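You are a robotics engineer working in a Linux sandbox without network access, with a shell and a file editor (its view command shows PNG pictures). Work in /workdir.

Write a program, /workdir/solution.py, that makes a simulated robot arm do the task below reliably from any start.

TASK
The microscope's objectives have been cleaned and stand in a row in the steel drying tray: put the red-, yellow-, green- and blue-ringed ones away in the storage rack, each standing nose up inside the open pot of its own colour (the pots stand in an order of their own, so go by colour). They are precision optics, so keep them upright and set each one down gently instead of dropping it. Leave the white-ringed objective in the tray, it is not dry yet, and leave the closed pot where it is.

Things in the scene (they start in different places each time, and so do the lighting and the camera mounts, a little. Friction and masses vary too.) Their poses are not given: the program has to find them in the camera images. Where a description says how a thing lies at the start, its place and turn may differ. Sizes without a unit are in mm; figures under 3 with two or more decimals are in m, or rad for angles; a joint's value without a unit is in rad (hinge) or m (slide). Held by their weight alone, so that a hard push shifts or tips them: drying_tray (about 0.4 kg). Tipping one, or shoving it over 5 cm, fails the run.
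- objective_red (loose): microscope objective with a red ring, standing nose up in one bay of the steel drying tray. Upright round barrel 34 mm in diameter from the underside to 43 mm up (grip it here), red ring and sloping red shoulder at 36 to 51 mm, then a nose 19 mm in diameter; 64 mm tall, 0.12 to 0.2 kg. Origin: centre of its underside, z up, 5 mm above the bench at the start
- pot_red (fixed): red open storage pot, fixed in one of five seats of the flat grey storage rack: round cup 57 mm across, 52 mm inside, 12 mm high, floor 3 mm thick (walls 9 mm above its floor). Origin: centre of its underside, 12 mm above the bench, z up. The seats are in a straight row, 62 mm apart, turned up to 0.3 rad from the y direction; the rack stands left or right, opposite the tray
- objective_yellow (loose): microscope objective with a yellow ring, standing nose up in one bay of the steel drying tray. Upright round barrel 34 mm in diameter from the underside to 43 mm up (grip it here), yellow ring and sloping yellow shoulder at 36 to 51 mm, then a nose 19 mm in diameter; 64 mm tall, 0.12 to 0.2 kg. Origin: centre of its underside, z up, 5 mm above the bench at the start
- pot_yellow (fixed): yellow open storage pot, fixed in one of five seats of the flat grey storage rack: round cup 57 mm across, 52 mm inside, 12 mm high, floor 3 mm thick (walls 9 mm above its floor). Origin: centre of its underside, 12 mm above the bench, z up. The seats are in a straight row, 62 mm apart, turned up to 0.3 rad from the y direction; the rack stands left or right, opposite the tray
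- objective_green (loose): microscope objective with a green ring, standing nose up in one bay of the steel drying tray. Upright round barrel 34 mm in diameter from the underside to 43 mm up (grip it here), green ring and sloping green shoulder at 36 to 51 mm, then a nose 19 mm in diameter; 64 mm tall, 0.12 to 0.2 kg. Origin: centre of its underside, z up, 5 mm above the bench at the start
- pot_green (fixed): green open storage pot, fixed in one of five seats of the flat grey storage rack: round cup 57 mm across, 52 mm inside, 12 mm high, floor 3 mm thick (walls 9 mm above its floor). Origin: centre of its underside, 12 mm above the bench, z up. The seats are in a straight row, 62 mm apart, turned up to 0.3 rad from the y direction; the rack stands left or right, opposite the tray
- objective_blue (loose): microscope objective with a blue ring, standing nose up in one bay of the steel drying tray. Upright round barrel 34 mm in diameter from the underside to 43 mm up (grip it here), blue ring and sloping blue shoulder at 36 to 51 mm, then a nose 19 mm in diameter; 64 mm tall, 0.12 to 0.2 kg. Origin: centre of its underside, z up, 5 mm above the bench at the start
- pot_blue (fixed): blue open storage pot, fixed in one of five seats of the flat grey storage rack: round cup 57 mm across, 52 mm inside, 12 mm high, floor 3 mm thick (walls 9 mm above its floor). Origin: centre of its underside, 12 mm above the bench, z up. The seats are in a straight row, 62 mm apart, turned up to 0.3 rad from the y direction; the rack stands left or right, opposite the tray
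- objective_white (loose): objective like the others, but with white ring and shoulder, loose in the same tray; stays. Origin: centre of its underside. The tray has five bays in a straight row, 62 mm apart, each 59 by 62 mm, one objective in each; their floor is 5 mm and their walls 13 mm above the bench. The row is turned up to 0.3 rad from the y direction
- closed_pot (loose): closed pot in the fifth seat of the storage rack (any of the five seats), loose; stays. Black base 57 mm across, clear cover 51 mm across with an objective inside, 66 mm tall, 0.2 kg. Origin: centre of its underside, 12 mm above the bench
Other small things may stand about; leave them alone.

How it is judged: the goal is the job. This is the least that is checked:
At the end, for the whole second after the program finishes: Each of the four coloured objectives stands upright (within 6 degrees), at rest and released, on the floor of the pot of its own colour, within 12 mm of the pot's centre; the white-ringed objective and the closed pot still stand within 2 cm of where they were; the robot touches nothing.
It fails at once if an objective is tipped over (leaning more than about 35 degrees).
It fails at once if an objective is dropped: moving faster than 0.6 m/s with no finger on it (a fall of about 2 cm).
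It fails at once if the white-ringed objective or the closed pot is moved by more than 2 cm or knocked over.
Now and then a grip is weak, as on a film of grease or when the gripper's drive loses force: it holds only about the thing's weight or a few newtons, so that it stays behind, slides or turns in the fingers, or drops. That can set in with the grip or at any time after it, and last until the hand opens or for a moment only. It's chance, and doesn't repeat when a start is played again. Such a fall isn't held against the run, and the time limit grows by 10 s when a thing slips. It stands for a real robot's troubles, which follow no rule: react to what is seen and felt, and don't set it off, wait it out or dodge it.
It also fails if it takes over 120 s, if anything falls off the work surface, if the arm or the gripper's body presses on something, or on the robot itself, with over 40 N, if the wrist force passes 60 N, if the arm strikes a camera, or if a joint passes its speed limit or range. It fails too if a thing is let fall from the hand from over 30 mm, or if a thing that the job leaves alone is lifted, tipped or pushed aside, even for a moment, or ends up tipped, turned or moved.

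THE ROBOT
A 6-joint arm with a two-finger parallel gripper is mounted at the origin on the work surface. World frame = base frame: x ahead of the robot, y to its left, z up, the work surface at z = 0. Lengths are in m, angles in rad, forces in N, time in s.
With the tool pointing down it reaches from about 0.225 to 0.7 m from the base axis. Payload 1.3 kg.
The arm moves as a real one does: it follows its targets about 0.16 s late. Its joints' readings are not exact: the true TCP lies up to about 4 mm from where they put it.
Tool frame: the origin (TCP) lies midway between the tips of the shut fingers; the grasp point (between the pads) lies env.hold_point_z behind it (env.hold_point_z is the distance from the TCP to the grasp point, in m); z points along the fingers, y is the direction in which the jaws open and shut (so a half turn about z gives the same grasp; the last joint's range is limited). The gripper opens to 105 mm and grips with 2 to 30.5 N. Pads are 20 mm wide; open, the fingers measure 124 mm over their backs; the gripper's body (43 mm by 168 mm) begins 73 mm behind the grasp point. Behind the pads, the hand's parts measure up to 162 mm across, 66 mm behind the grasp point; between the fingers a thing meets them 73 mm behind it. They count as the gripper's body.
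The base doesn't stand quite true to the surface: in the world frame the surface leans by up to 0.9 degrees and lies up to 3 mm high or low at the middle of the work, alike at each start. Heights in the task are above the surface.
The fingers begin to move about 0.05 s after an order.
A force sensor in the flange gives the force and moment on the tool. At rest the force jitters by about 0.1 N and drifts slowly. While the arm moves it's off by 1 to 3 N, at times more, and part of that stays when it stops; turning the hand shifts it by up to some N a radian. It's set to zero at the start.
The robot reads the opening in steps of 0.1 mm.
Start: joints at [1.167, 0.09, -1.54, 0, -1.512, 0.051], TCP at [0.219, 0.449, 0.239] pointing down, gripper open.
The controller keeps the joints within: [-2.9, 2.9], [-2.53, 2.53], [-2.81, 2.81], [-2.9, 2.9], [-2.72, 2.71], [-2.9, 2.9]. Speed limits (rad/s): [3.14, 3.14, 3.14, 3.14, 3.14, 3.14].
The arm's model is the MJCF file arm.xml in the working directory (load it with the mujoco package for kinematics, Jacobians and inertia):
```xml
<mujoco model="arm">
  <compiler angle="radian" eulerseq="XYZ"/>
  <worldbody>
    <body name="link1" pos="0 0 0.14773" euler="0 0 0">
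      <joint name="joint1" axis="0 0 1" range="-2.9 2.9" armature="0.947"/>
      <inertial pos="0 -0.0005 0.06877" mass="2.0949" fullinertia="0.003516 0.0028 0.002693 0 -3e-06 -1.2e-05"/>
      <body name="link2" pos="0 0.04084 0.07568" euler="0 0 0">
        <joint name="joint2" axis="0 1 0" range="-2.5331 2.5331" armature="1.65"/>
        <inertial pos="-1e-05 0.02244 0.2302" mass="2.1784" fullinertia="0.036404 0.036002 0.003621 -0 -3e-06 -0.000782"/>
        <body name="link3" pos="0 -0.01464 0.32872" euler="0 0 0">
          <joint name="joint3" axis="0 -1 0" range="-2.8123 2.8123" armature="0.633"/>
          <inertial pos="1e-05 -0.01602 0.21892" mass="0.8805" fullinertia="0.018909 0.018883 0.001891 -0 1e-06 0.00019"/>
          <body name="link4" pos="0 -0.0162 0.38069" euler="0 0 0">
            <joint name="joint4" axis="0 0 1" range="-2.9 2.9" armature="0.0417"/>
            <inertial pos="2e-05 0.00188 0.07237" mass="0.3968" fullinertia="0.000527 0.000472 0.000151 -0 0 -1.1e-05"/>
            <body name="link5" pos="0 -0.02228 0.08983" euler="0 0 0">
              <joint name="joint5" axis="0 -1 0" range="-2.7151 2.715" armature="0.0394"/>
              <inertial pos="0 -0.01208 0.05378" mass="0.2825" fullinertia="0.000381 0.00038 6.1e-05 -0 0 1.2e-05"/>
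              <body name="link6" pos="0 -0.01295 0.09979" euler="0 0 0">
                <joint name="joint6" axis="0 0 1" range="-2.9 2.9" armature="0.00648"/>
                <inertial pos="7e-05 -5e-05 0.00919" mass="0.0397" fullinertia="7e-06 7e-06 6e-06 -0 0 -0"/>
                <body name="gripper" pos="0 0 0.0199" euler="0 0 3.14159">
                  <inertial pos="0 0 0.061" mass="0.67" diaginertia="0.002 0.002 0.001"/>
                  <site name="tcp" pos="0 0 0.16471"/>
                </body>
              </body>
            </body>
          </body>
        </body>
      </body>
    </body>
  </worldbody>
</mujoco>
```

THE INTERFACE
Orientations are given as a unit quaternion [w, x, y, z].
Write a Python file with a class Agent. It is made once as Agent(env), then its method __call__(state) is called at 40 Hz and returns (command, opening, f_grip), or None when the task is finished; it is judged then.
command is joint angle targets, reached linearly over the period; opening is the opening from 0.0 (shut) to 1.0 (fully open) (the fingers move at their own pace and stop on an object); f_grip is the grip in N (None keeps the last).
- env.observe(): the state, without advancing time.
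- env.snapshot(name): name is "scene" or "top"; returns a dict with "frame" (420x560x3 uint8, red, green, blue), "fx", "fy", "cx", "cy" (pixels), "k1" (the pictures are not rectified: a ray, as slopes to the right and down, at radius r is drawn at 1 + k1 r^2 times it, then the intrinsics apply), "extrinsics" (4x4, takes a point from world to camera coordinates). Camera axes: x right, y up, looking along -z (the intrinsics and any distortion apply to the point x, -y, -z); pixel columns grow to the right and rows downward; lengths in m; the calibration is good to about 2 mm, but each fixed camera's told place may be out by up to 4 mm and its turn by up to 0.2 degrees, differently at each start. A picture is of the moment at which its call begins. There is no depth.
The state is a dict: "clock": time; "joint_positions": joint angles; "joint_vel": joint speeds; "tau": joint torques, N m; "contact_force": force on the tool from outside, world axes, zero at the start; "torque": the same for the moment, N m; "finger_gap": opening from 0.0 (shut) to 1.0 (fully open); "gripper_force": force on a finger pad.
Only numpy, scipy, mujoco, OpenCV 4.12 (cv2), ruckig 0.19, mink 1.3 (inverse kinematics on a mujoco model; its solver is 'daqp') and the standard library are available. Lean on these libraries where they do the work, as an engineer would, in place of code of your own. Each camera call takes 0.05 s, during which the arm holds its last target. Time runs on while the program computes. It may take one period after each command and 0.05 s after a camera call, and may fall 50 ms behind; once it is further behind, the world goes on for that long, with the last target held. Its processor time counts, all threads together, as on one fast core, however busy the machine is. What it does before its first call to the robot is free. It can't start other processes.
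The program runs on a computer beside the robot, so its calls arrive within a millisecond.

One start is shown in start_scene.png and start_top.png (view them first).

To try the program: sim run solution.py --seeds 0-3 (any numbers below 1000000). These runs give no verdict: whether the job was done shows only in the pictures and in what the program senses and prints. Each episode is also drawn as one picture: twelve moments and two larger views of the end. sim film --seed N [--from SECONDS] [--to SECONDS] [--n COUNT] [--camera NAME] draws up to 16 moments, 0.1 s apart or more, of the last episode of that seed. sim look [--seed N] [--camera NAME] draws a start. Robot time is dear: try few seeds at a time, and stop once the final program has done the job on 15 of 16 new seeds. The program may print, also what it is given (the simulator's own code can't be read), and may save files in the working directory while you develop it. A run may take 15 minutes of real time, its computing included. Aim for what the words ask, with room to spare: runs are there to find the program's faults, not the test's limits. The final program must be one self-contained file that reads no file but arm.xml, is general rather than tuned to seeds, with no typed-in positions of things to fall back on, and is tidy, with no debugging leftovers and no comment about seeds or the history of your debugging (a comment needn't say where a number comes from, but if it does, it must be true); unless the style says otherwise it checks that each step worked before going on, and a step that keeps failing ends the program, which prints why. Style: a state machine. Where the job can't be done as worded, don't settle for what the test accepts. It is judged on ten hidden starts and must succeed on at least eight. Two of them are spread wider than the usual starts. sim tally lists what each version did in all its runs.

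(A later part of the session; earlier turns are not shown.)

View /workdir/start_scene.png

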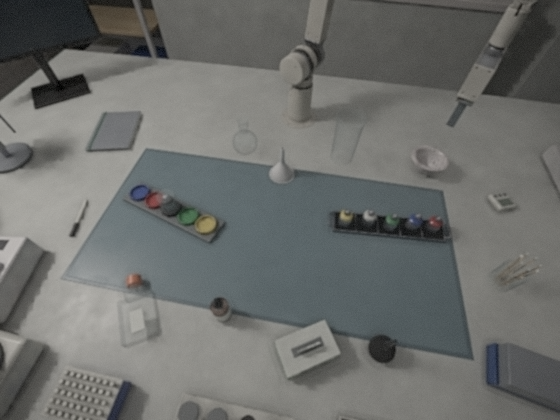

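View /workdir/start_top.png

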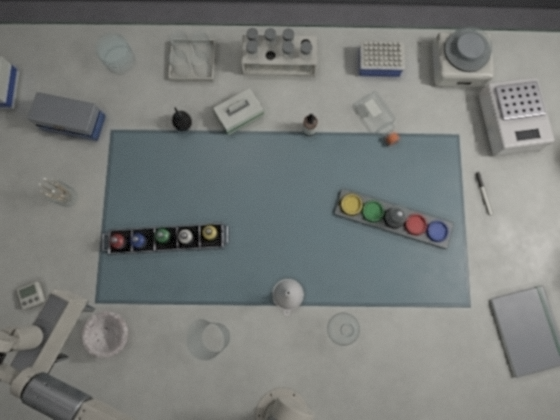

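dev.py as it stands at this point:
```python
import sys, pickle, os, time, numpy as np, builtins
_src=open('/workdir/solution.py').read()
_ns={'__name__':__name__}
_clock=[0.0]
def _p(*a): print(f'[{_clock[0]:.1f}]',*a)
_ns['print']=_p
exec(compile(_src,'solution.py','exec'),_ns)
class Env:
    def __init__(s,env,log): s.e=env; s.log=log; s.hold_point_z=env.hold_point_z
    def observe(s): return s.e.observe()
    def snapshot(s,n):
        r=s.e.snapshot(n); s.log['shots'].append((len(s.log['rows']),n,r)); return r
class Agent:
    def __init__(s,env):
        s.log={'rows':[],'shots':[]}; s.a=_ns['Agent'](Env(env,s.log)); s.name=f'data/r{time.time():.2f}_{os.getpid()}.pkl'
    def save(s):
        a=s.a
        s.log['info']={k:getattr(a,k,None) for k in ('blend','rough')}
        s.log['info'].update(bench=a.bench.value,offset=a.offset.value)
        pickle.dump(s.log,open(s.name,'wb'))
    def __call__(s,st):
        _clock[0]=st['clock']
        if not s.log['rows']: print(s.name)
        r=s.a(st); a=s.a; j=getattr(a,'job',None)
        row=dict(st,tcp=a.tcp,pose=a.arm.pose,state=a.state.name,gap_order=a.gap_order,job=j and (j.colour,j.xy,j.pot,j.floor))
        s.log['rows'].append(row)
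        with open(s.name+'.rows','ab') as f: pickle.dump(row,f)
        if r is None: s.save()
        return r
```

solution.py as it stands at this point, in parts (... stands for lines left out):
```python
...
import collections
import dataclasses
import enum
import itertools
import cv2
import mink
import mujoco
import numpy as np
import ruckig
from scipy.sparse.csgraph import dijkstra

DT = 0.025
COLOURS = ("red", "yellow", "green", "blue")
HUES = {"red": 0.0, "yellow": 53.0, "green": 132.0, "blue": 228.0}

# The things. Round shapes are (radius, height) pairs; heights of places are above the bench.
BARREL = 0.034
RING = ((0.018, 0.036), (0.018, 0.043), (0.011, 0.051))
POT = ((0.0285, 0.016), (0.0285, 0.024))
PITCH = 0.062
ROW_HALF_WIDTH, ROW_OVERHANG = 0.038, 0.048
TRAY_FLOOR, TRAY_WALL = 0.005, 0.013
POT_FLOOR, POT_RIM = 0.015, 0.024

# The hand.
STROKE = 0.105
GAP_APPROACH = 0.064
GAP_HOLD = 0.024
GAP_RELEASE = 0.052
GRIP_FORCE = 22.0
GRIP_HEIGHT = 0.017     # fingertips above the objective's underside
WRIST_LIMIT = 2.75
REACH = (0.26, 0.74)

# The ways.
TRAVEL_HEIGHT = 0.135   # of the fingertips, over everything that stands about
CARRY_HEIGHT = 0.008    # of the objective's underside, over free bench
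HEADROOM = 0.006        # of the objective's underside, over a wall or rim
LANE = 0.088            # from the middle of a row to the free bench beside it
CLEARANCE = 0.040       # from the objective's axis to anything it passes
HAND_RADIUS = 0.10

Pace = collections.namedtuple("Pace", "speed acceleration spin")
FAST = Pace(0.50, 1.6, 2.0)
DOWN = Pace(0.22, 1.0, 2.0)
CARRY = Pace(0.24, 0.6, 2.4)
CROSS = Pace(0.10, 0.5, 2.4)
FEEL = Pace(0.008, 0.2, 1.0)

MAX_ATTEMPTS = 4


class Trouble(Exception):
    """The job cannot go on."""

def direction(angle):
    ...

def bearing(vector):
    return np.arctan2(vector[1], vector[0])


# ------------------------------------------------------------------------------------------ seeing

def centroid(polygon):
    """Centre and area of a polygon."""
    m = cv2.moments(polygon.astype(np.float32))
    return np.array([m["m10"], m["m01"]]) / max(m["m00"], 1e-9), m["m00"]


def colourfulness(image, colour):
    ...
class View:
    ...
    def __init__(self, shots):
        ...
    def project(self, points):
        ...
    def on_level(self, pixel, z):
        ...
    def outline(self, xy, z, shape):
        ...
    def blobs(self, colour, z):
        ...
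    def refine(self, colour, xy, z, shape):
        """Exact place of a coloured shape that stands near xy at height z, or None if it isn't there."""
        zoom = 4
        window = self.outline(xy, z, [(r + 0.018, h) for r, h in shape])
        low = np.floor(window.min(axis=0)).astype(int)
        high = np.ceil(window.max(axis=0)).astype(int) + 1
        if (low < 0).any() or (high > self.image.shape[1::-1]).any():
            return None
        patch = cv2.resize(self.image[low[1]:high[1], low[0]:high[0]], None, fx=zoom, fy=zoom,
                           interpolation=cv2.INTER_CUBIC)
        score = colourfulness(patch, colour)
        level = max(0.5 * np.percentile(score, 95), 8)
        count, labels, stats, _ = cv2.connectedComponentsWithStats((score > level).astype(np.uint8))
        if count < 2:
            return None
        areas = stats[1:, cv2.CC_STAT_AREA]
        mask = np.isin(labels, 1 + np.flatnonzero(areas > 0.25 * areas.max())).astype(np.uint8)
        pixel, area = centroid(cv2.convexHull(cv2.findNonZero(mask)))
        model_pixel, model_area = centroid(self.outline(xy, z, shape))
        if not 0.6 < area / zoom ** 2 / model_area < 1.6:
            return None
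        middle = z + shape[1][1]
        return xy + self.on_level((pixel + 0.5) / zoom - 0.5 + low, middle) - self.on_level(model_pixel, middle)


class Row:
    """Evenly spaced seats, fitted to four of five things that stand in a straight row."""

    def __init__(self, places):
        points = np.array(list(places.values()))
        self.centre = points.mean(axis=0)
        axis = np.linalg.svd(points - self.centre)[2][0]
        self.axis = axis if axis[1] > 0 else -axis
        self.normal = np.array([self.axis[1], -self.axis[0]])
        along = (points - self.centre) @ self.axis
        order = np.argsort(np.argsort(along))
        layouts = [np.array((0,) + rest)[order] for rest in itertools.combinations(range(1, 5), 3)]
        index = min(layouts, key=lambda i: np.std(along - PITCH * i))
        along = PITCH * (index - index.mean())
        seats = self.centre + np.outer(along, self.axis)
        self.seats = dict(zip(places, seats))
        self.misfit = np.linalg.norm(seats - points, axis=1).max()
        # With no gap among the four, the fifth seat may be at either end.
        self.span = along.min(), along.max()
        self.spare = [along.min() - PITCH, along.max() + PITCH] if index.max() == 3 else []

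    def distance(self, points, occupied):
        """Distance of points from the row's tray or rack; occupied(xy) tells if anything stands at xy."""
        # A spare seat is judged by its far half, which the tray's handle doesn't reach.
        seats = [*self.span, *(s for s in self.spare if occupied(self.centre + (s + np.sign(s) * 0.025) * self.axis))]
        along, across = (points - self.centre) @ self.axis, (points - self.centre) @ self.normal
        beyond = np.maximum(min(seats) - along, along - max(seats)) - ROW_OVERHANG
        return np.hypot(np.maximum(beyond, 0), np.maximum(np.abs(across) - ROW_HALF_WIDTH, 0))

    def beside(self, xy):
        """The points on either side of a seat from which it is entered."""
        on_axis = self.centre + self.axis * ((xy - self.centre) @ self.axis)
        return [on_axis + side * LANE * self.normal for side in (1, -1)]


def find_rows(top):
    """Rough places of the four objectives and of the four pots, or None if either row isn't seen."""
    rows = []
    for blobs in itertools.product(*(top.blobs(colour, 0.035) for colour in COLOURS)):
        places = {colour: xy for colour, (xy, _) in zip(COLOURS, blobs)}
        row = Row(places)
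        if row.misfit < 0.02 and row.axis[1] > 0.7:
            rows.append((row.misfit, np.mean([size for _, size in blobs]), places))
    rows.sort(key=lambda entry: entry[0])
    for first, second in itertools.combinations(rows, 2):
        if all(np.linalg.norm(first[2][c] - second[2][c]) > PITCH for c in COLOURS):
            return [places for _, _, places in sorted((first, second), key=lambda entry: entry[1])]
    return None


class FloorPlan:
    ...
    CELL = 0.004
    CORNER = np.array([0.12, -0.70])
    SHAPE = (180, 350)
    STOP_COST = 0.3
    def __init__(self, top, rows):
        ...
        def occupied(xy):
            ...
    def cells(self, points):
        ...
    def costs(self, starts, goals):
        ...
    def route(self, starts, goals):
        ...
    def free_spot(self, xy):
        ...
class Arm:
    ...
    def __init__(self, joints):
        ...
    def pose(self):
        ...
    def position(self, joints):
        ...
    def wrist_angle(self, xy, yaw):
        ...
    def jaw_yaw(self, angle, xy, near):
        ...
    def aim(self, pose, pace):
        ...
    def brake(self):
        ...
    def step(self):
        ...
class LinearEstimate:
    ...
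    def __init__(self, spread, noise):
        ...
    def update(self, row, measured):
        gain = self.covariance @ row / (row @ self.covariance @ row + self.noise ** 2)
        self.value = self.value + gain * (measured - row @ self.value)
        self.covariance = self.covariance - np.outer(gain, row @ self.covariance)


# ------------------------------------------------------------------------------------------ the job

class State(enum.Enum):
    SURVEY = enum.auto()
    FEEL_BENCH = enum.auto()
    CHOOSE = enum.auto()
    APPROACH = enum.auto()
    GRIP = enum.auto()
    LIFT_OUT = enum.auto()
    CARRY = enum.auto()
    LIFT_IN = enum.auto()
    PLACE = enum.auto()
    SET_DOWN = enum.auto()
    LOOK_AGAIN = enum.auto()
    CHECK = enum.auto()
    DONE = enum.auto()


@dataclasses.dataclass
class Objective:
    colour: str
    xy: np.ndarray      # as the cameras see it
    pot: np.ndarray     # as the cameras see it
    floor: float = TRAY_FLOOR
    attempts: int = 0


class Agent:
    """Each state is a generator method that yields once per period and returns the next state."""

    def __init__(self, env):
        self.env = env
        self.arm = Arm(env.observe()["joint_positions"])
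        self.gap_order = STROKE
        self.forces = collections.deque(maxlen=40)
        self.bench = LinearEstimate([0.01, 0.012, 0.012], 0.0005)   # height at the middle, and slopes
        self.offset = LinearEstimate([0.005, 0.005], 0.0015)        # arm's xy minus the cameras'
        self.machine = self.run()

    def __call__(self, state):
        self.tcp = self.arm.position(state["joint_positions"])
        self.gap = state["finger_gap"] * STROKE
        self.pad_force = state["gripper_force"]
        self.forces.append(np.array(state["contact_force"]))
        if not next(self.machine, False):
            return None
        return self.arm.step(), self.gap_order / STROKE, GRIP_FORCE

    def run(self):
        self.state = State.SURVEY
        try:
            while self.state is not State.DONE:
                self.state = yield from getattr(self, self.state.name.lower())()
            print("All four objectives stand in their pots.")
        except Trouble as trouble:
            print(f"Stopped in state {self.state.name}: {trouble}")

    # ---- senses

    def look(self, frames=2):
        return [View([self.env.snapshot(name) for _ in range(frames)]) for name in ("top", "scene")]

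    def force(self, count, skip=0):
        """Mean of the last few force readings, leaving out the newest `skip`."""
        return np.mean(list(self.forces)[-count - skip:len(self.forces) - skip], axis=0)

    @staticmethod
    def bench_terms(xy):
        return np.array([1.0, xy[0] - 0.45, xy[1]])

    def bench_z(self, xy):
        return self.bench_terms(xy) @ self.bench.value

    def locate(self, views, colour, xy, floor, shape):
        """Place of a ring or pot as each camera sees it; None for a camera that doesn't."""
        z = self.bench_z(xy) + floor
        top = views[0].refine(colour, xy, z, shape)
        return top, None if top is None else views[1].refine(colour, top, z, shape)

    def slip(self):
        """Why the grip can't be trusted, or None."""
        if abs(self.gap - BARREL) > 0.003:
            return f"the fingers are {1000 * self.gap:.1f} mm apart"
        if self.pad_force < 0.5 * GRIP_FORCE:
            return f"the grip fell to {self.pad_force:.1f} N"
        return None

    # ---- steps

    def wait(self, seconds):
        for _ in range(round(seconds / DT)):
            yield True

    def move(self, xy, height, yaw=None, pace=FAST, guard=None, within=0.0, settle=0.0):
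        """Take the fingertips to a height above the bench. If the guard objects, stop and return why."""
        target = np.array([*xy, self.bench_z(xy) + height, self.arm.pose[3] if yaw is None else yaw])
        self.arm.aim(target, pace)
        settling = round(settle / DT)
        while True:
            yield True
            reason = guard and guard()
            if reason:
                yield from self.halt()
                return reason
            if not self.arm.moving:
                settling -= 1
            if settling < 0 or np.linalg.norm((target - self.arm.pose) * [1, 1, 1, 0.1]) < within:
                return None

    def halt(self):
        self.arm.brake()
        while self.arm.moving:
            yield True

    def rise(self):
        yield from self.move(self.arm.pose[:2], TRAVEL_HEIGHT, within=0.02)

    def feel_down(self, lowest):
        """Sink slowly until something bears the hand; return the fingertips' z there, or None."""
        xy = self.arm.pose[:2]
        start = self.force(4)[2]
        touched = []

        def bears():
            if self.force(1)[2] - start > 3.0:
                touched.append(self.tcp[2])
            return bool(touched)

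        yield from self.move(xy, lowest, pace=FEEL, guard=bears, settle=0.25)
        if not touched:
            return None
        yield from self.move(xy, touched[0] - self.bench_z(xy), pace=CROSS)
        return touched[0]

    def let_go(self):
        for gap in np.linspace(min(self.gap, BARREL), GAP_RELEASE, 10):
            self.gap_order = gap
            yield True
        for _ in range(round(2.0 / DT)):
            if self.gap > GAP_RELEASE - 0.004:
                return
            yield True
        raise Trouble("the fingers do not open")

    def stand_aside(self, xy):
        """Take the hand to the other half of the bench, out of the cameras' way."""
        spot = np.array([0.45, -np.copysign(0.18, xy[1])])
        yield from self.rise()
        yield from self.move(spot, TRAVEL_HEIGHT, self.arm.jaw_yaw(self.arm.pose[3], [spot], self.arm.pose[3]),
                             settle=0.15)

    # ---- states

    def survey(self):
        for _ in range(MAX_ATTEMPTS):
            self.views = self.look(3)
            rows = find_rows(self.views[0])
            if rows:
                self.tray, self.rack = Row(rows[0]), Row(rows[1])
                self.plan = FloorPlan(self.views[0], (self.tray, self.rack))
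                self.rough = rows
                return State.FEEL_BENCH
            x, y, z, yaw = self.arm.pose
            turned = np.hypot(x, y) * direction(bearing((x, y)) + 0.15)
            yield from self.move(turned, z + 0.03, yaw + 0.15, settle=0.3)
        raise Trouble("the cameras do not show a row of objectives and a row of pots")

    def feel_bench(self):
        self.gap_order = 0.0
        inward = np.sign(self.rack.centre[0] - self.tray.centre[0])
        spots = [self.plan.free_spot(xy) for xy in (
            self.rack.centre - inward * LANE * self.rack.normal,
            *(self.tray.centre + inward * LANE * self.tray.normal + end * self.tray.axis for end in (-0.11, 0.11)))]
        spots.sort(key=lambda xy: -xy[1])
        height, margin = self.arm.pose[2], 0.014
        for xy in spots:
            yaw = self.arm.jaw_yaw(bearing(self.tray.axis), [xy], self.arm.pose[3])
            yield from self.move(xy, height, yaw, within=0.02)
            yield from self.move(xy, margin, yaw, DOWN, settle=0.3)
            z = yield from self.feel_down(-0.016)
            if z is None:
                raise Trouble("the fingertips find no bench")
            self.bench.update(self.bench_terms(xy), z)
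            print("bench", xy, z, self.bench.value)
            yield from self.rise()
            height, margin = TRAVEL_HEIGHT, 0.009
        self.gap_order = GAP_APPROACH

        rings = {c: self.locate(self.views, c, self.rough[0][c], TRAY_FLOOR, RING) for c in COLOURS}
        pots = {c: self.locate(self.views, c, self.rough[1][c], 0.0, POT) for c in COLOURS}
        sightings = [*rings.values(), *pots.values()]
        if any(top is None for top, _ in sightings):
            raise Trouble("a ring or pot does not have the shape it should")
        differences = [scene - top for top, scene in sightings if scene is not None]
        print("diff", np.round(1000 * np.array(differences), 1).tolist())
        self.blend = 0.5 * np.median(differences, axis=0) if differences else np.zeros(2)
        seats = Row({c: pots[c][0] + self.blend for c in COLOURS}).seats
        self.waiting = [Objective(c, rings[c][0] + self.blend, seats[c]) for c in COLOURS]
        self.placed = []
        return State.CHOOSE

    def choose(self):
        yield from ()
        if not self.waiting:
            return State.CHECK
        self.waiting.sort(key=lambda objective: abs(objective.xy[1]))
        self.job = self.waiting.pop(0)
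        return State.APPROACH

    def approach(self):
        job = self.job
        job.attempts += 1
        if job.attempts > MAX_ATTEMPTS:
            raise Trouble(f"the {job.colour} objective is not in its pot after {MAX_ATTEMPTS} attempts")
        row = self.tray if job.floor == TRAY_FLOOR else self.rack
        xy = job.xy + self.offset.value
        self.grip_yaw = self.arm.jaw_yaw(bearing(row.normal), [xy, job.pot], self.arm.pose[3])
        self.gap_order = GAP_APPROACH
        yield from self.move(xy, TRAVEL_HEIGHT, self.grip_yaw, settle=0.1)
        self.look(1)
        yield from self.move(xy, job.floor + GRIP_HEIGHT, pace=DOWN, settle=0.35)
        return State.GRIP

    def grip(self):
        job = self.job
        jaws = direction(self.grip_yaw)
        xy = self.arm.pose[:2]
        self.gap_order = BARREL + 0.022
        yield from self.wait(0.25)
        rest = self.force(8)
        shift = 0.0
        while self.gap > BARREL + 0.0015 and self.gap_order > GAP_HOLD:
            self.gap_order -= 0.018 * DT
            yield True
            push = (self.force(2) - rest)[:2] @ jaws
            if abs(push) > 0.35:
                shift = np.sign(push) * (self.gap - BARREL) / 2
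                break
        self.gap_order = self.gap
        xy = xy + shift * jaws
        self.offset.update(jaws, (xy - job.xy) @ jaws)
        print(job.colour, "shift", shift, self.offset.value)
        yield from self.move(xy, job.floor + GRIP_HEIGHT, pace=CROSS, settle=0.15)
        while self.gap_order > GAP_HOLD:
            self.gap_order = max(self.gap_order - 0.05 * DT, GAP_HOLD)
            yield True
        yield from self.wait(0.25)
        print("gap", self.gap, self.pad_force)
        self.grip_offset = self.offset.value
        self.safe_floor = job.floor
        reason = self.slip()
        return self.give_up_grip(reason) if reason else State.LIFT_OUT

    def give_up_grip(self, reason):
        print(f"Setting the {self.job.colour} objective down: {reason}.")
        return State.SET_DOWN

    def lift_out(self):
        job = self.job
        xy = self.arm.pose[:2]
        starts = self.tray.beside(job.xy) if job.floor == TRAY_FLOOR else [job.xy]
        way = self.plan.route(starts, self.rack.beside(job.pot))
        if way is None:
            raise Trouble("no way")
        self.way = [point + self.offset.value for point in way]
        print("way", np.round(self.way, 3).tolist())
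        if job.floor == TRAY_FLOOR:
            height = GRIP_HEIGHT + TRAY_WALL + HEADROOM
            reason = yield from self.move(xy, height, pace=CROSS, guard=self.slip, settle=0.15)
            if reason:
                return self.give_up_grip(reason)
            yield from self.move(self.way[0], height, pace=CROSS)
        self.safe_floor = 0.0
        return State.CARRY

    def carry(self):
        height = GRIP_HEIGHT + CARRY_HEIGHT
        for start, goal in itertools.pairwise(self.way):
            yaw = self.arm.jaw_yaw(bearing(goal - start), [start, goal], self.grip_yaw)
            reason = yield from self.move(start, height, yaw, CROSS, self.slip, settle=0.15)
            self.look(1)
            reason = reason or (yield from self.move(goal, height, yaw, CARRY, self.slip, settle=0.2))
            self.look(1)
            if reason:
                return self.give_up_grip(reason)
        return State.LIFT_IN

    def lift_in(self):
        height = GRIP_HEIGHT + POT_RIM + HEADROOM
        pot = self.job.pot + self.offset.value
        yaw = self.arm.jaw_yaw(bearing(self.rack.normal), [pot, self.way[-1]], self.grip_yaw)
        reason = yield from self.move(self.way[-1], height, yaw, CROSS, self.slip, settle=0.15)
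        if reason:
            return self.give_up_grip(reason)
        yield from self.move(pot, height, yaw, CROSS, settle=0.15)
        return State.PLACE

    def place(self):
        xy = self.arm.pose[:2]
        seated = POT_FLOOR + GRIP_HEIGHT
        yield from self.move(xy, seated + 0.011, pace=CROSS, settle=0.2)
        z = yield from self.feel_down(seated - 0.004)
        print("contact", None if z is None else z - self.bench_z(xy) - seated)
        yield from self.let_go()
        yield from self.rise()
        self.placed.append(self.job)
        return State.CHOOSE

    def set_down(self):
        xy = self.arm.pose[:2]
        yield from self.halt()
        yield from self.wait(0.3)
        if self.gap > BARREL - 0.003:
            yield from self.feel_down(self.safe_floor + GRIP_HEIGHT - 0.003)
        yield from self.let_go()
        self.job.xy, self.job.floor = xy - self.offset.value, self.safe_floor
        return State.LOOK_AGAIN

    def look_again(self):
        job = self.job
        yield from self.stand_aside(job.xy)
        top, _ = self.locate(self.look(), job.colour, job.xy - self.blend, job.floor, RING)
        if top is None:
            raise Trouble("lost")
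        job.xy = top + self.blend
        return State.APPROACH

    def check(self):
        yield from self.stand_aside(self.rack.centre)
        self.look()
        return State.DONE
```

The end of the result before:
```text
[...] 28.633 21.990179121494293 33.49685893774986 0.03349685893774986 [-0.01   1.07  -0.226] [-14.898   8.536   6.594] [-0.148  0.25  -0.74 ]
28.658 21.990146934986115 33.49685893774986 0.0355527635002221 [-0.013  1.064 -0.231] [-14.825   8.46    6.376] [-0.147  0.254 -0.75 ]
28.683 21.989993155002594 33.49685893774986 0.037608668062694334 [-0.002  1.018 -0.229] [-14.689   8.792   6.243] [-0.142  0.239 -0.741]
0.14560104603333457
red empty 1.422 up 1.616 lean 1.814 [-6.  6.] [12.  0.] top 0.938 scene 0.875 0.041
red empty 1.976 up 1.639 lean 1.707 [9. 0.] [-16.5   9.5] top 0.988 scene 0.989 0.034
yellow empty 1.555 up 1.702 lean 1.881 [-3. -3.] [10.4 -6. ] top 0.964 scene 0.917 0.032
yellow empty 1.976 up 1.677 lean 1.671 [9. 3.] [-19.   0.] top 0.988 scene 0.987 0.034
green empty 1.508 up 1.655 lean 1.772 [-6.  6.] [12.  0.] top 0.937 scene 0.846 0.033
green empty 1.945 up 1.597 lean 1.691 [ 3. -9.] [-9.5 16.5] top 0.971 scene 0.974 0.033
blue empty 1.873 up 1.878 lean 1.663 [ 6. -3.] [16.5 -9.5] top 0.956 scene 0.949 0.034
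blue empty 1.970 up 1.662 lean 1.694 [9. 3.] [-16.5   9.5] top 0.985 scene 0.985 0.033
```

```bash
cd /workdir; cat > chk.py <<'E'
import pickle,time,sys
from solution import *
np.set_printoptions(precision=1,suppress=True,linewidth=200)
LAYERS=((((0.017,0.0),(0.017,0.036)),0),(RING,1),(((0.0095,0.051),(0.0095,0.064)),0))
def outline(V,base,shape,lean=(0,0)):
    rim = np.vstack([direction(np.linspace(0, 2 * np.pi, 24, endpoint=False)), np.zeros(24)]).T
    pts=np.vstack([r*rim+[0,0,h] for r,h in shape])@cv2.Rodrigues(np.array([-lean[1],lean[0],0.]))[0].T+base
    return cv2.convexHull(V.project(pts).astype(np.float32))[:,0]
def scores(V,B,c,pot,z,poses):
    w=V.outline(pot,z,((.036,.012),(.036,.07)));lo=np.floor(w.min(0)).astype(int);hi=np.ceil(w.max(0)).astype(int)
    seen,was=(colourfulness(v.image[lo[1]:hi[1],lo[0]:hi[0]],c) for v in (V,B));out=[];M=[]
    for p in poses:
        cv=np.zeros(np.array(seen.shape)*4,np.float32)
        def fill(o,v): cv2.fillConvexPoly(cv,np.round((o-lo+.5)*4-.5).astype(np.int32),v)
        fill(V.outline(pot,z,POT),1)
        if p:
            for sh,v in LAYERS: fill(outline(V,[*(pot+p[0]),z+p[1]],sh,p[2]),v)
        M.append(cv2.GaussianBlur(cv2.resize(cv,seen.shape[::-1],interpolation=cv2.INTER_AREA),(0,0),1.3).ravel())
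    M=np.array(M);D=M[1:]-M[0];d=(seen-was).ravel()/(was.ravel()@M[0]/(M[0]@M[0]))
    return D@d/np.linalg.norm(D,axis=1)/np.sqrt(d@d+1),D@d/(D*D).sum(1)
L=pickle.load(open(sys.argv[1],'rb'))
V0=[View([s for i,m,s in L['shots'] if m==n][:3]) for n in('top','scene')]
V1=[View([s for i,m,s in L['shots'] if m==n][-2:]) for n in('top','scene')]
V2=[View([s for i,m,s in L['shots'] if m==n][3:4]) for n in('top','scene')]
g=np.arange(-9,9.1,3)*1e-3
up=[(np.array([x,y]),.015,(0,0)) for x in g for y in g if np.hypot(x,y)<.0096]
ln=[(r*direction(a),.015+.017*np.sin(t),-t*direction(a)) for a in np.arange(12)*np.pi/6 for r,t in((.012,.3),(.019,.4))]
for c in COLOURS:
  for V in (V1,V2):
    S=[];G=[];t=time.time()
    for k in (0,1):
        pot=V0[k].refine(c,L['info']['rough'][1][c],.004,POT);a,b=scores(V[k],V0[k],c,pot,.004,[None]+up+ln);S.append(a);G.append(b)
    s=(S[0]+S[1])/2;u=s[:len(up)];l=s[len(up):];i=s.argmax()
    print(c,'up %.3f lean %.3f'%(u.max(),l.max()),up[u.argmax()][0]*1e3,ln[l.argmax()][0]*1e3,'top %.3f scene %.3f gain %.2f %.2f'%(S[0][i],S[1][i],G[0][i],G[1][i]),round(time.time()-t,3))
E
python chk.py data/lean.pk
```

```text
red up 0.682 lean 0.901 [-3.  3.] [12.  0.] top 0.892 scene 0.910 gain 0.76 1.19 0.032
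red up -0.508 lean -0.400 [-9.  3.] [-16.5   9.5] top -0.545 scene -0.256 gain -0.26 -0.11 0.028
yellow up 0.791 lean 0.924 [-3.  0.] [10.4 -6. ] top 0.916 scene 0.933 gain 0.81 1.13 0.027
yellow up -0.453 lean -0.389 [ 3. -9.] [-19.   0.] top -0.487 scene -0.292 gain -0.14 -0.10 0.026
green up 0.715 lean 0.891 [-3.  3.] [12.  0.] top 0.897 scene 0.886 gain 0.86 1.09 0.028
green up -0.503 lean -0.396 [-9. -3.] [-16.5   9.5] top -0.567 scene -0.224 gain -0.23 -0.09 0.03
blue up 0.891 lean 0.707 [ 6. -3.] [16.5 -9.5] top 0.857 scene 0.924 gain 0.53 0.71 0.029
blue up -0.504 lean -0.408 [-3.  9.] [-9.5 16.5] top -0.563 scene -0.254 gain -0.20 -0.08 0.03
```

```bash
cd /workdir; python - <<'E'
s=open('solution.py').read()
s=s.replace('''RING = ((0.018''','''BODY = ((0.017, 0.0), (0.017, 0.036))
NOSE = ((0.0095, 0.051), (0.0095, 0.064))
RING = ((0.018''')
s=s.replace("GRIP_HEIGHT = 0.017","GRIP_HEIGHT = 0.015").replace("CARRY_HEIGHT = 0.008","CARRY_HEIGHT = 0.009").replace("HEADROOM = 0.006","HEADROOM = 0.007")
s=s.replace('''FEEL = Pace(0.008, 0.2, 1.0)
''','''CREEP = Pace(0.022, 0.4, 1.0)
FEEL = Pace(0.010, 0.2, 1.0)

# What counts as touching: a force from below (N), and a moment from a sideways push on the fingers (N m).
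BEARING_FORCE = 3.0
FINGER_MOMENT = 0.06
BUMP_MOMENT = 0.22
''')
s=s.replace("CARRY = Pace(0.24","CARRY = Pace(0.22")
a=s.index("    def outline");b=s.index("    def blobs")
s=s[:a]+'''    def outline(self, xy, z, shape, lean=(0.0, 0.0)):
        """Outline in the picture of a round shape whose top leans by the xy vector `lean`, in rad."""
        rim = np.vstack([direction(np.linspace(0, 2 * np.pi, 24, endpoint=False)), np.zeros(24)]).T
        points = np.vstack([r * rim + [0, 0, h] for r, h in shape])
        points = points @ cv2.Rodrigues(np.array([-lean[1], lean[0], 0.0]))[0].T + [*xy, z]
        return cv2.convexHull(self.project(points).astype(np.float32))[:, 0]

    def window(self, xy, z, shape):
        """Lowest and highest pixel of a box round a shape."""
        outline = self.outline(xy, z, shape)
        box = np.array([np.floor(outline.min(axis=0)), np.ceil(outline.max(axis=0)) + 1])
        return np.clip(box, 0, self.image.shape[1::-1]).astype(int)

'''+s[b:]
a=s.index("        window = self.outline(xy, z, [(r + 0.018");b=s.index("        patch = cv2.resize")
s=s[:a]+'''        low, high = self.window(xy, z, [(r + 0.018, h) for r, h in shape])
        if (high - low < 4).any():
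            return None
'''+s[b:]
s=s.replace('''self.on_level(model_pixel, middle)

''','''self.on_level(model_pixel, middle)

    def match_stances(self, empty, colour, pot, z):
        """How well each of STANCES explains the change in a pot since the view `empty`, from -1 to 1."""
        zoom = 4
        low, high = self.window(pot, z, ((0.036, 0.012), (0.036, 0.07)))
        now, before = (colourfulness(view.image[low[1]:high[1], low[0]:high[0]], colour).ravel()
                       for view in (self, empty))

        def draw(stance):
            layers = [(self.outline(pot, z, POT), 1)]
            if stance:
                layers += [(self.outline(pot + stance.shift, z + stance.floor, shape, stance.lean), coloured)
                           for shape, coloured in ((BODY, 0), (RING, 1), (NOSE, 0))]
            canvas = np.zeros(zoom * (high - low)[::-1], np.float32)
            for outline, coloured in layers:
                cv2.fillConvexPoly(canvas, np.round((outline - low + 0.5) * zoom - 0.5).astype(np.int32), coloured)
            small = cv2.resize(canvas, None, fx=1 / zoom, fy=1 / zoom, interpolation=cv2.INTER_AREA)
            return cv2.GaussianBlur(small, (0, 0), 1.3).ravel()

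        bare = draw(None)
        expected = np.array([draw(stance) - bare for stance in STANCES])
        seen = (now - before) * (bare @ bare) / max(before @ bare, 1.0)
        return expected @ seen / np.linalg.norm(expected, axis=1) / np.sqrt(seen @ seen + 1)

''')
s=s.replace('''def centroid(polygon):''','''# The ways an objective can be in a pot: upright on its floor, or leaning inward with one edge on its rim.
Stance = collections.namedtuple("Stance", "shift floor lean")
STANCES = [Stance(0.003 * np.array(step), POT_FLOOR, np.zeros(2))
           for step in itertools.product(range(-3, 4), repeat=2) if np.hypot(*step) < 3.2]
STANCES += [Stance(shift * direction(angle), POT_FLOOR + BARREL / 2 * np.sin(lean), -lean * direction(angle))
            for angle in np.arange(12) * np.pi / 6 for shift, lean in ((0.012, 0.3), (0.019, 0.4))]


def centroid(polygon):''')
a=s.index("    def beside");b=s.index("def find_rows")
s=s[:a]+'''    def on_axis(self, xy):
        return self.centre + self.axis * ((xy - self.centre) @ self.axis)

    def beside(self, xy):
        """The points on either side of a seat from which it is entered."""
        return [self.on_axis(xy) + side * LANE * self.normal for side in (1, -1)]


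'''+s[b:]
s=s[:s.index("class State(enum")]+'''class State(enum.Enum):
    SURVEY = enum.auto()        # find the two rows
    FEEL_BENCH = enum.auto()    # touch the bench beside each row
    MEASURE = enum.auto()       # place each ring and pot exactly
    CHOOSE = enum.auto()
    APPROACH = enum.auto()
    GRIP = enum.auto()
    LIFT_OUT = enum.auto()      # over the tray's wall to the bench beside it
    CARRY = enum.auto()         # low over free bench
    LIFT_IN = enum.auto()       # over the pot's rim
    HOP = enum.auto()           # straight to the pot, when there is no way over free bench
    PLACE = enum.auto()
    VERIFY = enum.auto()
    SET_DOWN = enum.auto()      # the grip has slipped
    LOOK_AGAIN = enum.auto()
    DONE = enum.auto()


@dataclasses.dataclass(eq=False)
class Objective:
    """Places are as the cameras see them."""
    colour: str
    xy: np.ndarray
    pot: np.ndarray
    pot_by_camera: tuple
    floor: float = TRAY_FLOOR   # height of its underside above the bench
    attempts: int = 0


class Agent:
    """Each state is a generator method that yields once per period and returns the next state."""

    def __init__(self, env):
        self.env = env
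        self.arm = Arm(env.observe()["joint_positions"])
        self.gap_order = STROKE
        self.loads = collections.deque(maxlen=8)                    # moment x, moment y, force z
        self.bench = LinearEstimate([0.01, 0.008, 0.008], 0.0005)   # height at the middle, and slopes
        self.offset = LinearEstimate([0.005, 0.005], 0.0015)        # the arm's xy minus the cameras'
        self.waiting, self.placed = [], []
        self.state = State.SURVEY
        self.machine = self.run()

    def __call__(self, state):
        self.tcp = self.arm.position(state["joint_positions"])
        self.gap = state["finger_gap"] * STROKE
        self.pad_force = state["gripper_force"]
        self.loads.append([*state["torque"][:2], state["contact_force"][2]])
        if not next(self.machine, False):
            return None
        return self.arm.step(), self.gap_order / STROKE, GRIP_FORCE

    def run(self):
        try:
            while self.state is not State.DONE:
                self.state = yield from getattr(self, self.state.name.lower())()
            print("All four objectives stand in their pots.")
        except Trouble as trouble:
            print(f"Stopped in state {self.state.name}: {trouble}.")

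    # ---- senses

    def look(self, frames=2):
        return [View([self.env.snapshot(name) for _ in range(frames)]) for name in ("top", "scene")]

    def load(self, count):
        """Mean of the last few readings of the wrist sensor."""
        return np.mean(list(self.loads)[-count:], axis=0)

    @staticmethod
    def bench_terms(xy):
        return np.array([1.0, xy[0] - np.mean(REACH), xy[1]])

    def bench_z(self, xy):
        return self.bench_terms(xy) @ self.bench.value

    def locate(self, views, colour, xy, floor, shape):
        """Place of a ring or pot as the top and the scene camera see it; None for one that doesn't."""
        z = self.bench_z(xy) + floor
        top = views[0].refine(colour, xy, z, shape)
        return top, None if top is None else views[1].refine(colour, top, z, shape)

    def stance(self, views, objective):
        """How an objective stands in its pot, or None if it isn't seen there."""
        match = np.mean([view.match_stances(empty, objective.colour, pot, self.bench_z(pot))
                         for view, empty, pot in zip(views, self.first_views, objective.pot_by_camera)], axis=0)
        print("match", objective.colour, match[:37].max().round(2), match[37:].max().round(2), STANCES[match.argmax()].shift)
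        return STANCES[match.argmax()] if match.max() > 0.5 else None

    def grip_fault(self):
        """Why the grip can't be trusted, or None."""
        if abs(self.gap - BARREL) > 0.003:
            return f"the fingers are {1000 * self.gap:.1f} mm apart"
        if self.pad_force < 0.5 * GRIP_FORCE:
            return f"the grip is down to {self.pad_force:.1f} N"
        return None

    def bump_guard(self):
        """A guard that objects to a failing grip, and to any sideways push that wasn't there before."""
        rest = self.load(3)[:2]

        def guard():
            bumped = np.linalg.norm(self.load(2)[:2] - rest) > BUMP_MOMENT
            return self.grip_fault() or ("it drags or bumps" if bumped else None)

        return guard

    # ---- steps

    def wait(self, seconds):
        for _ in range(round(seconds / DT)):
            yield True

    def move(self, xy, height, yaw=None, pace=FAST, guard=None, within=0.0, settle=0.0):
        """Take the fingertips to a height above the bench. If the guard objects, stop and return why."""
        target = np.array([*xy, self.bench_z(xy) + height, self.arm.pose[3] if yaw is None else yaw])
        self.arm.aim(target, pace)
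        settling = round(settle / DT)
        while True:
            yield True
            reason = guard and guard()
            if reason:
                self.arm.brake()
                while self.arm.moving:
                    yield True
                return reason
            if not self.arm.moving:
                settling -= 1
            if settling < 0 or np.linalg.norm((target - self.arm.pose) * [1, 1, 1, 0.1]) < within:
                return None

    def height(self):
        return self.arm.pose[2] - self.bench_z(self.arm.pose)

    def rise(self):
        yield from self.move(self.arm.pose[:2], TRAVEL_HEIGHT, within=0.015)

    def feel_down(self, lowest):
        """Sink slowly until something bears the hand; return the fingertips' height there, or None."""
        xy, rest = self.arm.pose[:2], self.load(6)[2]
        while (yield from self.move(xy, lowest, pace=FEEL, settle=0.25,
                                    guard=lambda: self.load(1)[2] - rest > BEARING_FORCE)):
            yield from self.wait(0.05)
            if self.load(3)[2] - rest > 0.8 * BEARING_FORCE:
                height = self.tcp[2] - self.bench_z(xy)
                yield from self.move(xy, height + 0.0005, pace=CROSS)
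                return height
        return None

    def let_go(self):
        for self.gap_order in np.linspace(min(self.gap, BARREL), GAP_RELEASE, 10):
            yield True
        for _ in range(round(3.0 / DT)):
            if self.gap > GAP_RELEASE - 0.004:
                return
            yield True
        raise Trouble("the fingers do not open")

    def stand_aside(self, xy):
        """Take the hand to the other half of the bench from xy, out of the cameras' way."""
        spot = np.array([np.mean(REACH), -np.copysign(0.22, xy[1])])
        yaw = self.arm.pose[3]
        yield from self.move(spot, TRAVEL_HEIGHT, self.arm.jaw_yaw(yaw, [spot], yaw), settle=0.2)

    def hover(self, objective, settle):
        """Go over an objective, the jaws across its row and turned so that they can stay so at its pot."""
        row = self.tray if objective.floor == TRAY_FLOOR else self.rack
        xy = objective.xy + self.offset.value
        self.grip_yaw = self.arm.jaw_yaw(bearing(row.normal), [xy, objective.pot], self.arm.pose[3])
        self.gap_order = GAP_APPROACH
        yield from self.move(xy, TRAVEL_HEIGHT, self.grip_yaw, settle=settle)

    def pot_pose(self):
        """Place and yaw of the hand over the pot."""
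        xy = self.job.pot + self.offset.value
        return xy, self.arm.jaw_yaw(bearing(self.rack.normal), [xy], self.grip_yaw)

    def retreat(self, reason, xy, floor, pace=CROSS):
        """Give up the grip: go back, at the same height, to where the objective can stand."""
        print(f"Setting the {self.job.colour} objective down: {reason}.")
        yield from self.move(xy, self.height(), pace=pace, settle=0.25)
        self.job.xy, self.job.floor = xy - self.offset.value, floor
        return State.SET_DOWN

    # ---- states

    def survey(self):
        for _ in range(MAX_ATTEMPTS):
            self.first_views = self.look(3)
            self.rough = find_rows(self.first_views[0])
            if self.rough:
                self.tray, self.rack = (Row(places) for places in self.rough)
                self.plan = FloorPlan(self.first_views[0], (self.tray, self.rack))
                return State.FEEL_BENCH
            x, y, z, yaw = self.arm.pose
            turned = np.hypot(x, y) * direction(bearing((x, y)) + 0.15)
            yield from self.move(turned, z + 0.03, yaw + 0.15, settle=0.3)
        raise Trouble("the cameras do not show a row of objectives and a row of pots")

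    def feel_bench(self):
        self.gap_order = 0.0
        spots = [self.plan.free_spot(row.centre) for row in (self.tray, self.rack)]
        height = self.height()
        for xy in sorted(spots, key=lambda spot: -spot[1]):
            yaw = self.arm.jaw_yaw(bearing(self.tray.axis), [xy], self.arm.pose[3])
            yield from self.move(xy, height, yaw, within=0.02)
            yield from self.move(xy, 0.013, yaw, DOWN, settle=0.3)
            touch = yield from self.feel_down(-0.016)
            if touch is None:
                raise Trouble("the fingertips find no bench")
            self.bench.update(self.bench_terms(xy), self.bench_z(xy) + touch)
            print("bench", xy.round(3), self.bench_z(xy).round(4))
            yield from self.rise()
            height = TRAVEL_HEIGHT
        return State.MEASURE

    def measure(self):
        rings = {c: self.locate(self.first_views, c, self.rough[0][c], TRAY_FLOOR, RING) for c in COLOURS}
        yield True
        pots = {c: self.locate(self.first_views, c, self.rough[1][c], 0.0, POT) for c in COLOURS}
        sightings = [*rings.values(), *pots.values()]
        if any(top is None for top, _ in sightings):
            raise Trouble("a ring or a pot does not have the shape it should")
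        # Places come from the sharper top view, moved halfway towards where the scene camera puts them.
        differences = [scene - top for top, scene in sightings if scene is not None]
        print("diff", np.round(1000 * np.array(differences), 1).tolist())
        self.blend = 0.5 * np.median(differences, axis=0) if differences else np.zeros(2)
        self.tray, self.rack = (Row({c: seen[c][0] + self.blend for c in COLOURS}) for seen in (rings, pots))
        for colour, (top, scene) in pots.items():
            self.waiting.append(Objective(colour, rings[colour][0] + self.blend, self.rack.seats[colour],
                                          (top, top + 2 * self.blend if scene is None else scene)))
        self.waiting.sort(key=lambda objective: abs(objective.xy[1]))
        return State.CHOOSE

    def choose(self):
        yield True
        if not self.waiting:
            return State.DONE
        self.job = self.waiting.pop(0)
        return State.APPROACH

    def approach(self):
        job = self.job
        job.attempts += 1
        if job.attempts > MAX_ATTEMPTS:
            raise Trouble(f"the {job.colour} objective is not in its pot after {MAX_ATTEMPTS} attempts")
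        yield from self.hover(job, settle=0.05)
        xy, rest = self.arm.pose[:2], self.load(4)[2]
        blocked = yield from self.move(xy, job.floor + GRIP_HEIGHT, pace=DOWN, settle=0.3,
                                       guard=lambda: self.load(2)[2] - rest > 3 * BEARING_FORCE)
        if blocked:
            print(f"The fingers met something on the way down to the {job.colour} objective.")
            yield from self.rise()
            return State.LOOK_AGAIN
        return State.GRIP

    def grip(self):
        job = self.job
        jaws = direction(self.grip_yaw)
        # Close slowly until one finger meets the barrel, then centre the hand on it.
        rest, shift = self.load(6), 0.0
        while self.gap > BARREL + 0.0015 and self.gap_order > GAP_HOLD:
            self.gap_order -= (0.05 if self.gap_order > BARREL + 0.018 else 0.025) * DT
            yield True
            moment = self.load(1) - rest
            push = np.array([-moment[1], moment[0]]) @ jaws
            if abs(push) > FINGER_MOMENT and self.pad_force > 0.05:
                shift = -np.sign(push) * (self.gap - BARREL) / 2
                break
        xy = self.tcp[:2] + shift * jaws
        if abs(shift) > 0.001:
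            self.gap_order = self.gap + 0.002
            yield from self.move(xy, job.floor + GRIP_HEIGHT, pace=CROSS, settle=0.2)
        while self.gap_order > GAP_HOLD:
            self.gap_order = max(self.gap_order - 0.04 * DT, GAP_HOLD)
            yield True
        yield from self.wait(0.2)
        fault = self.grip_fault()
        if fault:
            return (yield from self.retreat(fault, self.arm.pose[:2], job.floor))
        if job.floor < POT_FLOOR:
            self.offset.update(jaws, (xy - job.xy) @ jaws)
            starts = self.tray.beside(job.xy) if job.floor == TRAY_FLOOR else [job.xy]
            self.way = self.plan.route(starts, self.rack.beside(job.pot))
        else:
            self.way = None
        print(job.colour, "shift", round(shift, 4), self.offset.value.round(4), None if self.way is None else self.way.round(3).tolist())
        if self.way is None:
            return State.HOP
        self.way = self.way + self.offset.value
        return State.LIFT_OUT if job.floor == TRAY_FLOOR else State.CARRY

    def lift_out(self):
        bay, lane = self.arm.pose[:2], self.way[0]
        height = TRAY_WALL + HEADROOM + GRIP_HEIGHT
        # An objective that has slid down would meet the wall, so creep until it is over it.
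        middle = self.tray.on_axis(self.job.xy) + self.offset.value
        over_wall = middle + (lane - middle) * 0.022 / LANE
        fault = yield from self.move(bay, height, pace=CROSS, guard=self.grip_fault, settle=0.2)
        fault = fault or (yield from self.move(over_wall, height, pace=CREEP, guard=self.bump_guard(), within=0.001))
        if fault:
            return (yield from self.retreat(fault, bay, TRAY_FLOOR))
        yield from self.move(lane, height, pace=CROSS)
        return State.CARRY

    def carry(self):
        height = CARRY_HEIGHT + GRIP_HEIGHT
        for start, goal in itertools.pairwise(self.way):
            yaw = self.arm.jaw_yaw(bearing(goal - start), [start, goal], (self.arm.pose[3] + self.grip_yaw) / 2)
            fault = yield from self.move(start, height, yaw, CROSS, self.grip_fault, settle=0.15)
            fault = fault or (yield from self.move(goal, height, yaw, CARRY, self.bump_guard()))
            if fault:
                return (yield from self.retreat(fault, self.arm.pose[:2], 0.0))
        return State.LIFT_IN

    def lift_in(self):
        lane, (pot, yaw) = self.way[-1], self.pot_pose()
        height = POT_RIM + HEADROOM + GRIP_HEIGHT
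        # An objective that has slid down would meet the pot's wall, so creep until it is over it.
        near_rim, over_rim = (pot + (lane - pot) * distance / LANE for distance in (0.050, 0.037))
        fault = yield from self.move(lane, height, yaw, CROSS, self.grip_fault, settle=0.25)
        guard = self.bump_guard()
        fault = fault or (yield from self.move(near_rim, height, pace=CROSS, guard=guard, within=0.001))
        fault = fault or (yield from self.move(over_rim, height, pace=CREEP, guard=guard, within=0.001))
        if fault:
            return (yield from self.retreat(fault, lane, 0.0))
        yield from self.move(pot, height, pace=CROSS, settle=0.1)
        return State.PLACE

    def hop(self):
        pot, yaw = self.pot_pose()
        low = POT_RIM + HEADROOM + GRIP_HEIGHT
        height = low if self.job.floor >= POT_FLOOR else TRAVEL_HEIGHT
        yield from self.move(self.arm.pose[:2], height, pace=CARRY, settle=0.15)
        if self.gap > BARREL - 0.003:
            yield from self.move(pot, height, yaw, CARRY, settle=0.15)
        if self.gap > BARREL - 0.003:
            rest = self.load(4)[2]
            yield from self.move(pot, low + 0.015, pace=CROSS, within=0.001)
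            yield from self.move(pot, low, pace=CREEP, guard=lambda: self.load(1)[2] - rest > BEARING_FORCE)
            return State.PLACE
        print(f"The {self.job.colour} objective has left the fingers.")
        yield from self.let_go()
        yield from self.rise()
        return State.LOOK_AGAIN

    def place(self):
        yield from self.wait(0.1)
        touch = yield from self.feel_down(POT_RIM + 0.001)
        print("contact", touch and round(touch - POT_FLOOR - GRIP_HEIGHT, 4))
        if touch is not None and touch > POT_FLOOR + GRIP_HEIGHT + 0.006 and self.way is not None:
            yield from self.move(self.arm.pose[:2], touch + POT_RIM - POT_FLOOR + HEADROOM, pace=CROSS, settle=0.2)
            return (yield from self.retreat("it touches down too early", self.way[-1], 0.0))
        yield from self.let_go()
        yield from self.rise()
        self.placed.append(self.job)
        return State.VERIFY

    def verify(self):
        """Look at the pots on the way to the next objective; in doubt, look again with the hand well aside."""
        unsure = list(self.placed)
        vantages = [self.hover(self.waiting[0], settle=0.1)] if self.waiting else []
        for go_to_vantage in [*vantages, self.stand_aside(self.rack.centre)]:
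            yield from go_to_vantage
            views = self.look()
            stances = {objective: self.stance(views, objective) for objective in unsure}
            unsure = [objective for objective, stance in stances.items() if not stance or stance.lean.any()]
            if not unsure:
                return State.CHOOSE
        self.job = job = unsure[0]
        self.placed.remove(job)
        stance = stances[job]
        if not stance:
            print(f"The {job.colour} objective is not in its pot.")
            job.xy = job.pot
            return State.LOOK_AGAIN
        print(f"The {job.colour} objective leans on the rim of its pot.")
        job.xy = job.pot + stance.shift + stance.lean * (GRIP_HEIGHT + self.env.hold_point_z)
        job.floor = stance.floor
        return State.APPROACH

    def set_down(self):
        if self.gap > BARREL - 0.003:
            yield from self.feel_down(self.job.floor + GRIP_HEIGHT - 0.002)
        yield from self.let_go()
        yield from self.rise()
        return State.VERIFY if self.job in self.placed else State.LOOK_AGAIN

    def look_again(self):
        job = self.job
        yield from self.stand_aside(job.xy)
        views = self.look()
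        candidates = [xy for xy, _ in views[0].blobs(job.colour, 0.045) if np.linalg.norm(xy - job.pot) > 0.03]
        for xy in sorted(candidates, key=lambda xy: np.linalg.norm(xy - job.xy)):
            floor = TRAY_FLOOR if self.tray.distance(xy, lambda _: False) == 0 else 0.0
            top, scene = self.locate(views, job.colour, xy, floor, RING)
            print("again", top, None if scene is None else scene - top - 2 * self.blend)
            # The cameras agree only if the ring is at the height of a standing objective's.
            if scene is not None and np.linalg.norm(scene - top - 2 * self.blend) < 0.012:
                job.xy, job.floor = top + self.blend, floor
                break
        else:
            raise Trouble(f"the {job.colour} objective is nowhere seen standing upright")
        if job.floor == TRAY_FLOOR:
            # The tray may have been nudged.
            for other in self.waiting:
                top, _ = self.locate(views, other.colour, other.xy - self.blend, other.floor, RING)
                if top is not None:
                    other.xy = top + self.blend
        return State.APPROACH
'''
s=s.replace("        return State.VERIFY if self.job in self.placed else State.LOOK_AGAIN\n","""        if self.job.floor < POT_FLOOR:
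            return State.LOOK_AGAIN
        self.placed.append(self.job)
        return State.VERIFY
""")
open('solution.py','w').write(s)
d=open('dev.py').read()
d=d.replace("        r=s.a(st); a=s.a;","        try: r=s.a(st)\n        except Exception: s.save(); raise\n        a=s.a;")
d=d.replace("        if r is None: s.save()","        if r is None or len(s.log['shots'])!=getattr(s,'n',0): s.n=len(s.log['shots']); s.save()")
d=d.replace("    def save(s):\n        a=s.a\n","    def save(s):\n        a=s.a\n")
open('dev.py','w').write(d)
E
rm data/r*; sim run dev.py --seeds 2-4
```

```text
seed 2: ran (89.29 s, 0.92 s of it while the program computed)
  peaks (forces smoothed over 0.04 s; joint_speed as a share of its limit): {'wrist_N': 11.91, 'joint_speed': 0.87}
  printed:
    data/r1799214504.07_6055.pkl
    [4.6] bench [0.392 0.216] 0.0043
    [9.4] bench [ 0.472 -0.336] 0.0049
    [9.9] diff [[0.1, 2.0], [-1.7, 0.1], [-1.2, 0.4], [-2.0, 0.6], [1.0, -1.1], [-1.0, 3.3], [-1.1, 1.6], [-1.8, 2.2]]
    [13.8] green shift 0.0007 [-0.0005  0.0001] [[0.516, 0.046], [0.552, -0.028], [0.47, -0.383]]
    [27.2] contact 0.0005
    [29.4] match green 0.91 0.86 [-0.003  0.   ]
    [32.7] blue shift 0.0014 [-0.0011  0.0003] [[0.532, 0.104], [0.528, -0.076], [0.519, -0.204]]
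    [45.2] contact -0.0016
    [47.3] match green 0.91 0.87 [-0.003  0.   ]
    [47.3] match blue 0.9 0.84 [-0.006  0.   ]
    [50.7] yellow shift 0.0014 [-0.0016  0.0004] [[0.566, 0.228], [0.528, -0.148], [0.454, -0.443]]
    [65.0] contact -0.0008
    [67.7] match green 0.92 0.87 [-0.003  0.   ]
    [67.7] match blue 0.9 0.85 [-0.006  0.   ]
    [67.7] match yellow 0.89 0.88 [-0.003  0.   ]
    [71.2] red shift 0.0027 [-0.0022  0.0006] [[0.58, 0.282], [0.528, -0.148], [0.486, -0.323]]
    [85.0] contact -0.0015
    [87.4] match green 0.9 0.88 [-0.003  0.   ]
    [87.4] match blue 0.89 0.84 [-0.006  0.   ]
    [87.4] match yellow 0.88 0.88 [-0.003  0.   ]
    [87.4] match red 0.91 0.81 [-0.006  0.003]
    [87.8] All four objectives stand in their pots.
seed 3: ran (80.43 s, 0.78 s of it while the program computed)
  peaks (forces smoothed over 0.04 s; joint_speed as a share of its limit): {'wrist_N': 9.07, 'joint_speed': 0.77}
  printed:
    data/r1799214504.07_6056.pkl
    [4.6] bench [0.552 0.228] 0.0039
    [9.1] bench [ 0.568 -0.164] 0.0042
    [9.7] diff [[3.7, 5.0], [3.1, 4.3], [4.4, 4.4], [3.1, 5.1], [4.2, 1.5], [3.8, 3.1], [3.9, 2.4], [3.8, 2.0]]
    [13.4] green shift 0.0 [0. 0.] [[0.549, -0.051], [0.561, 0.208]]
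    [24.7] contact -0.0
    [26.7] match green 0.9 0.81 [-0.003 -0.003]
    [29.5] blue shift 0.0 [-0. -0.] [[0.565, -0.113], [0.573, 0.269]]
    [41.1] contact -0.0001
    [43.3] match green 0.9 0.8 [-0.003 -0.003]
    [43.3] match blue 0.87 0.83 [-0.003 -0.003]
    [46.2] yellow shift 0.0 [-0.0001 -0.    ] [[0.58, -0.169], [0.536, 0.087]]
    [57.2] contact -0.0003
    [59.3] match green 0.9 0.8 [-0.003 -0.003]
    [59.3] match blue 0.88 0.83 [-0.003 -0.003]
    [59.3] match yellow 0.91 0.81 [-0.003 -0.003]
    [62.2] red shift 0.0 [-0.0001 -0.    ] [[0.611, -0.29], [0.576, 0.044], [0.586, 0.33]]
    [76.0] contact -0.0002
    [78.5] match green 0.9 0.8 [-0.003 -0.003]
    [78.5] match blue 0.87 0.83 [-0.003 -0.003]
    [78.5] match yellow 0.91 0.81 [-0.003 -0.003]
    [78.5] match red 0.89 0.86 [-0.003 -0.003]
    [78.9] All four objectives stand in their pots.
seed 4: ran (37.83 s, 0.4 s of it while the program computed)
  peaks (forces smoothed over 0.04 s; joint_speed as a share of its limit): {'wrist_N': 10.4, 'joint_speed': 0.87}
  printed:
    data/r1799214504.07_6058.pkl
    [4.7] bench [0.492 0.276] 0.0041
    [9.9] bench [ 0.532 -0.328] 0.0047
    [10.4] diff [[1.1, -0.7], [1.8, 0.9], [2.0, 0.4], [0.7, 0.2], [0.4, -3.5], [0.1, -4.9], [0.7, -2.7], [1.5, -1.8]]
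    [14.9] red shift 0.0027 [-0.002   0.0014] [[0.576, 0.106], [0.576, -0.076], [0.539, -0.356]]
    [27.3] contact 0.0074
    [28.0] Setting the red objective down: it touches down too early.
    [36.3] again [ 0.52956535 -0.34378168] [-0.01816772  0.00638475]
    [36.3] Stopped in state LOOK_AGAIN: the red objective is nowhere seen standing upright.
seed 2 drawn, picture: /workdir/pics/film_8_2.png
seed 3 drawn, picture: /workdir/pics/film_8_3.png
seed 4 drawn, picture: /workdir/pics/film_8_4.png
3 run
```

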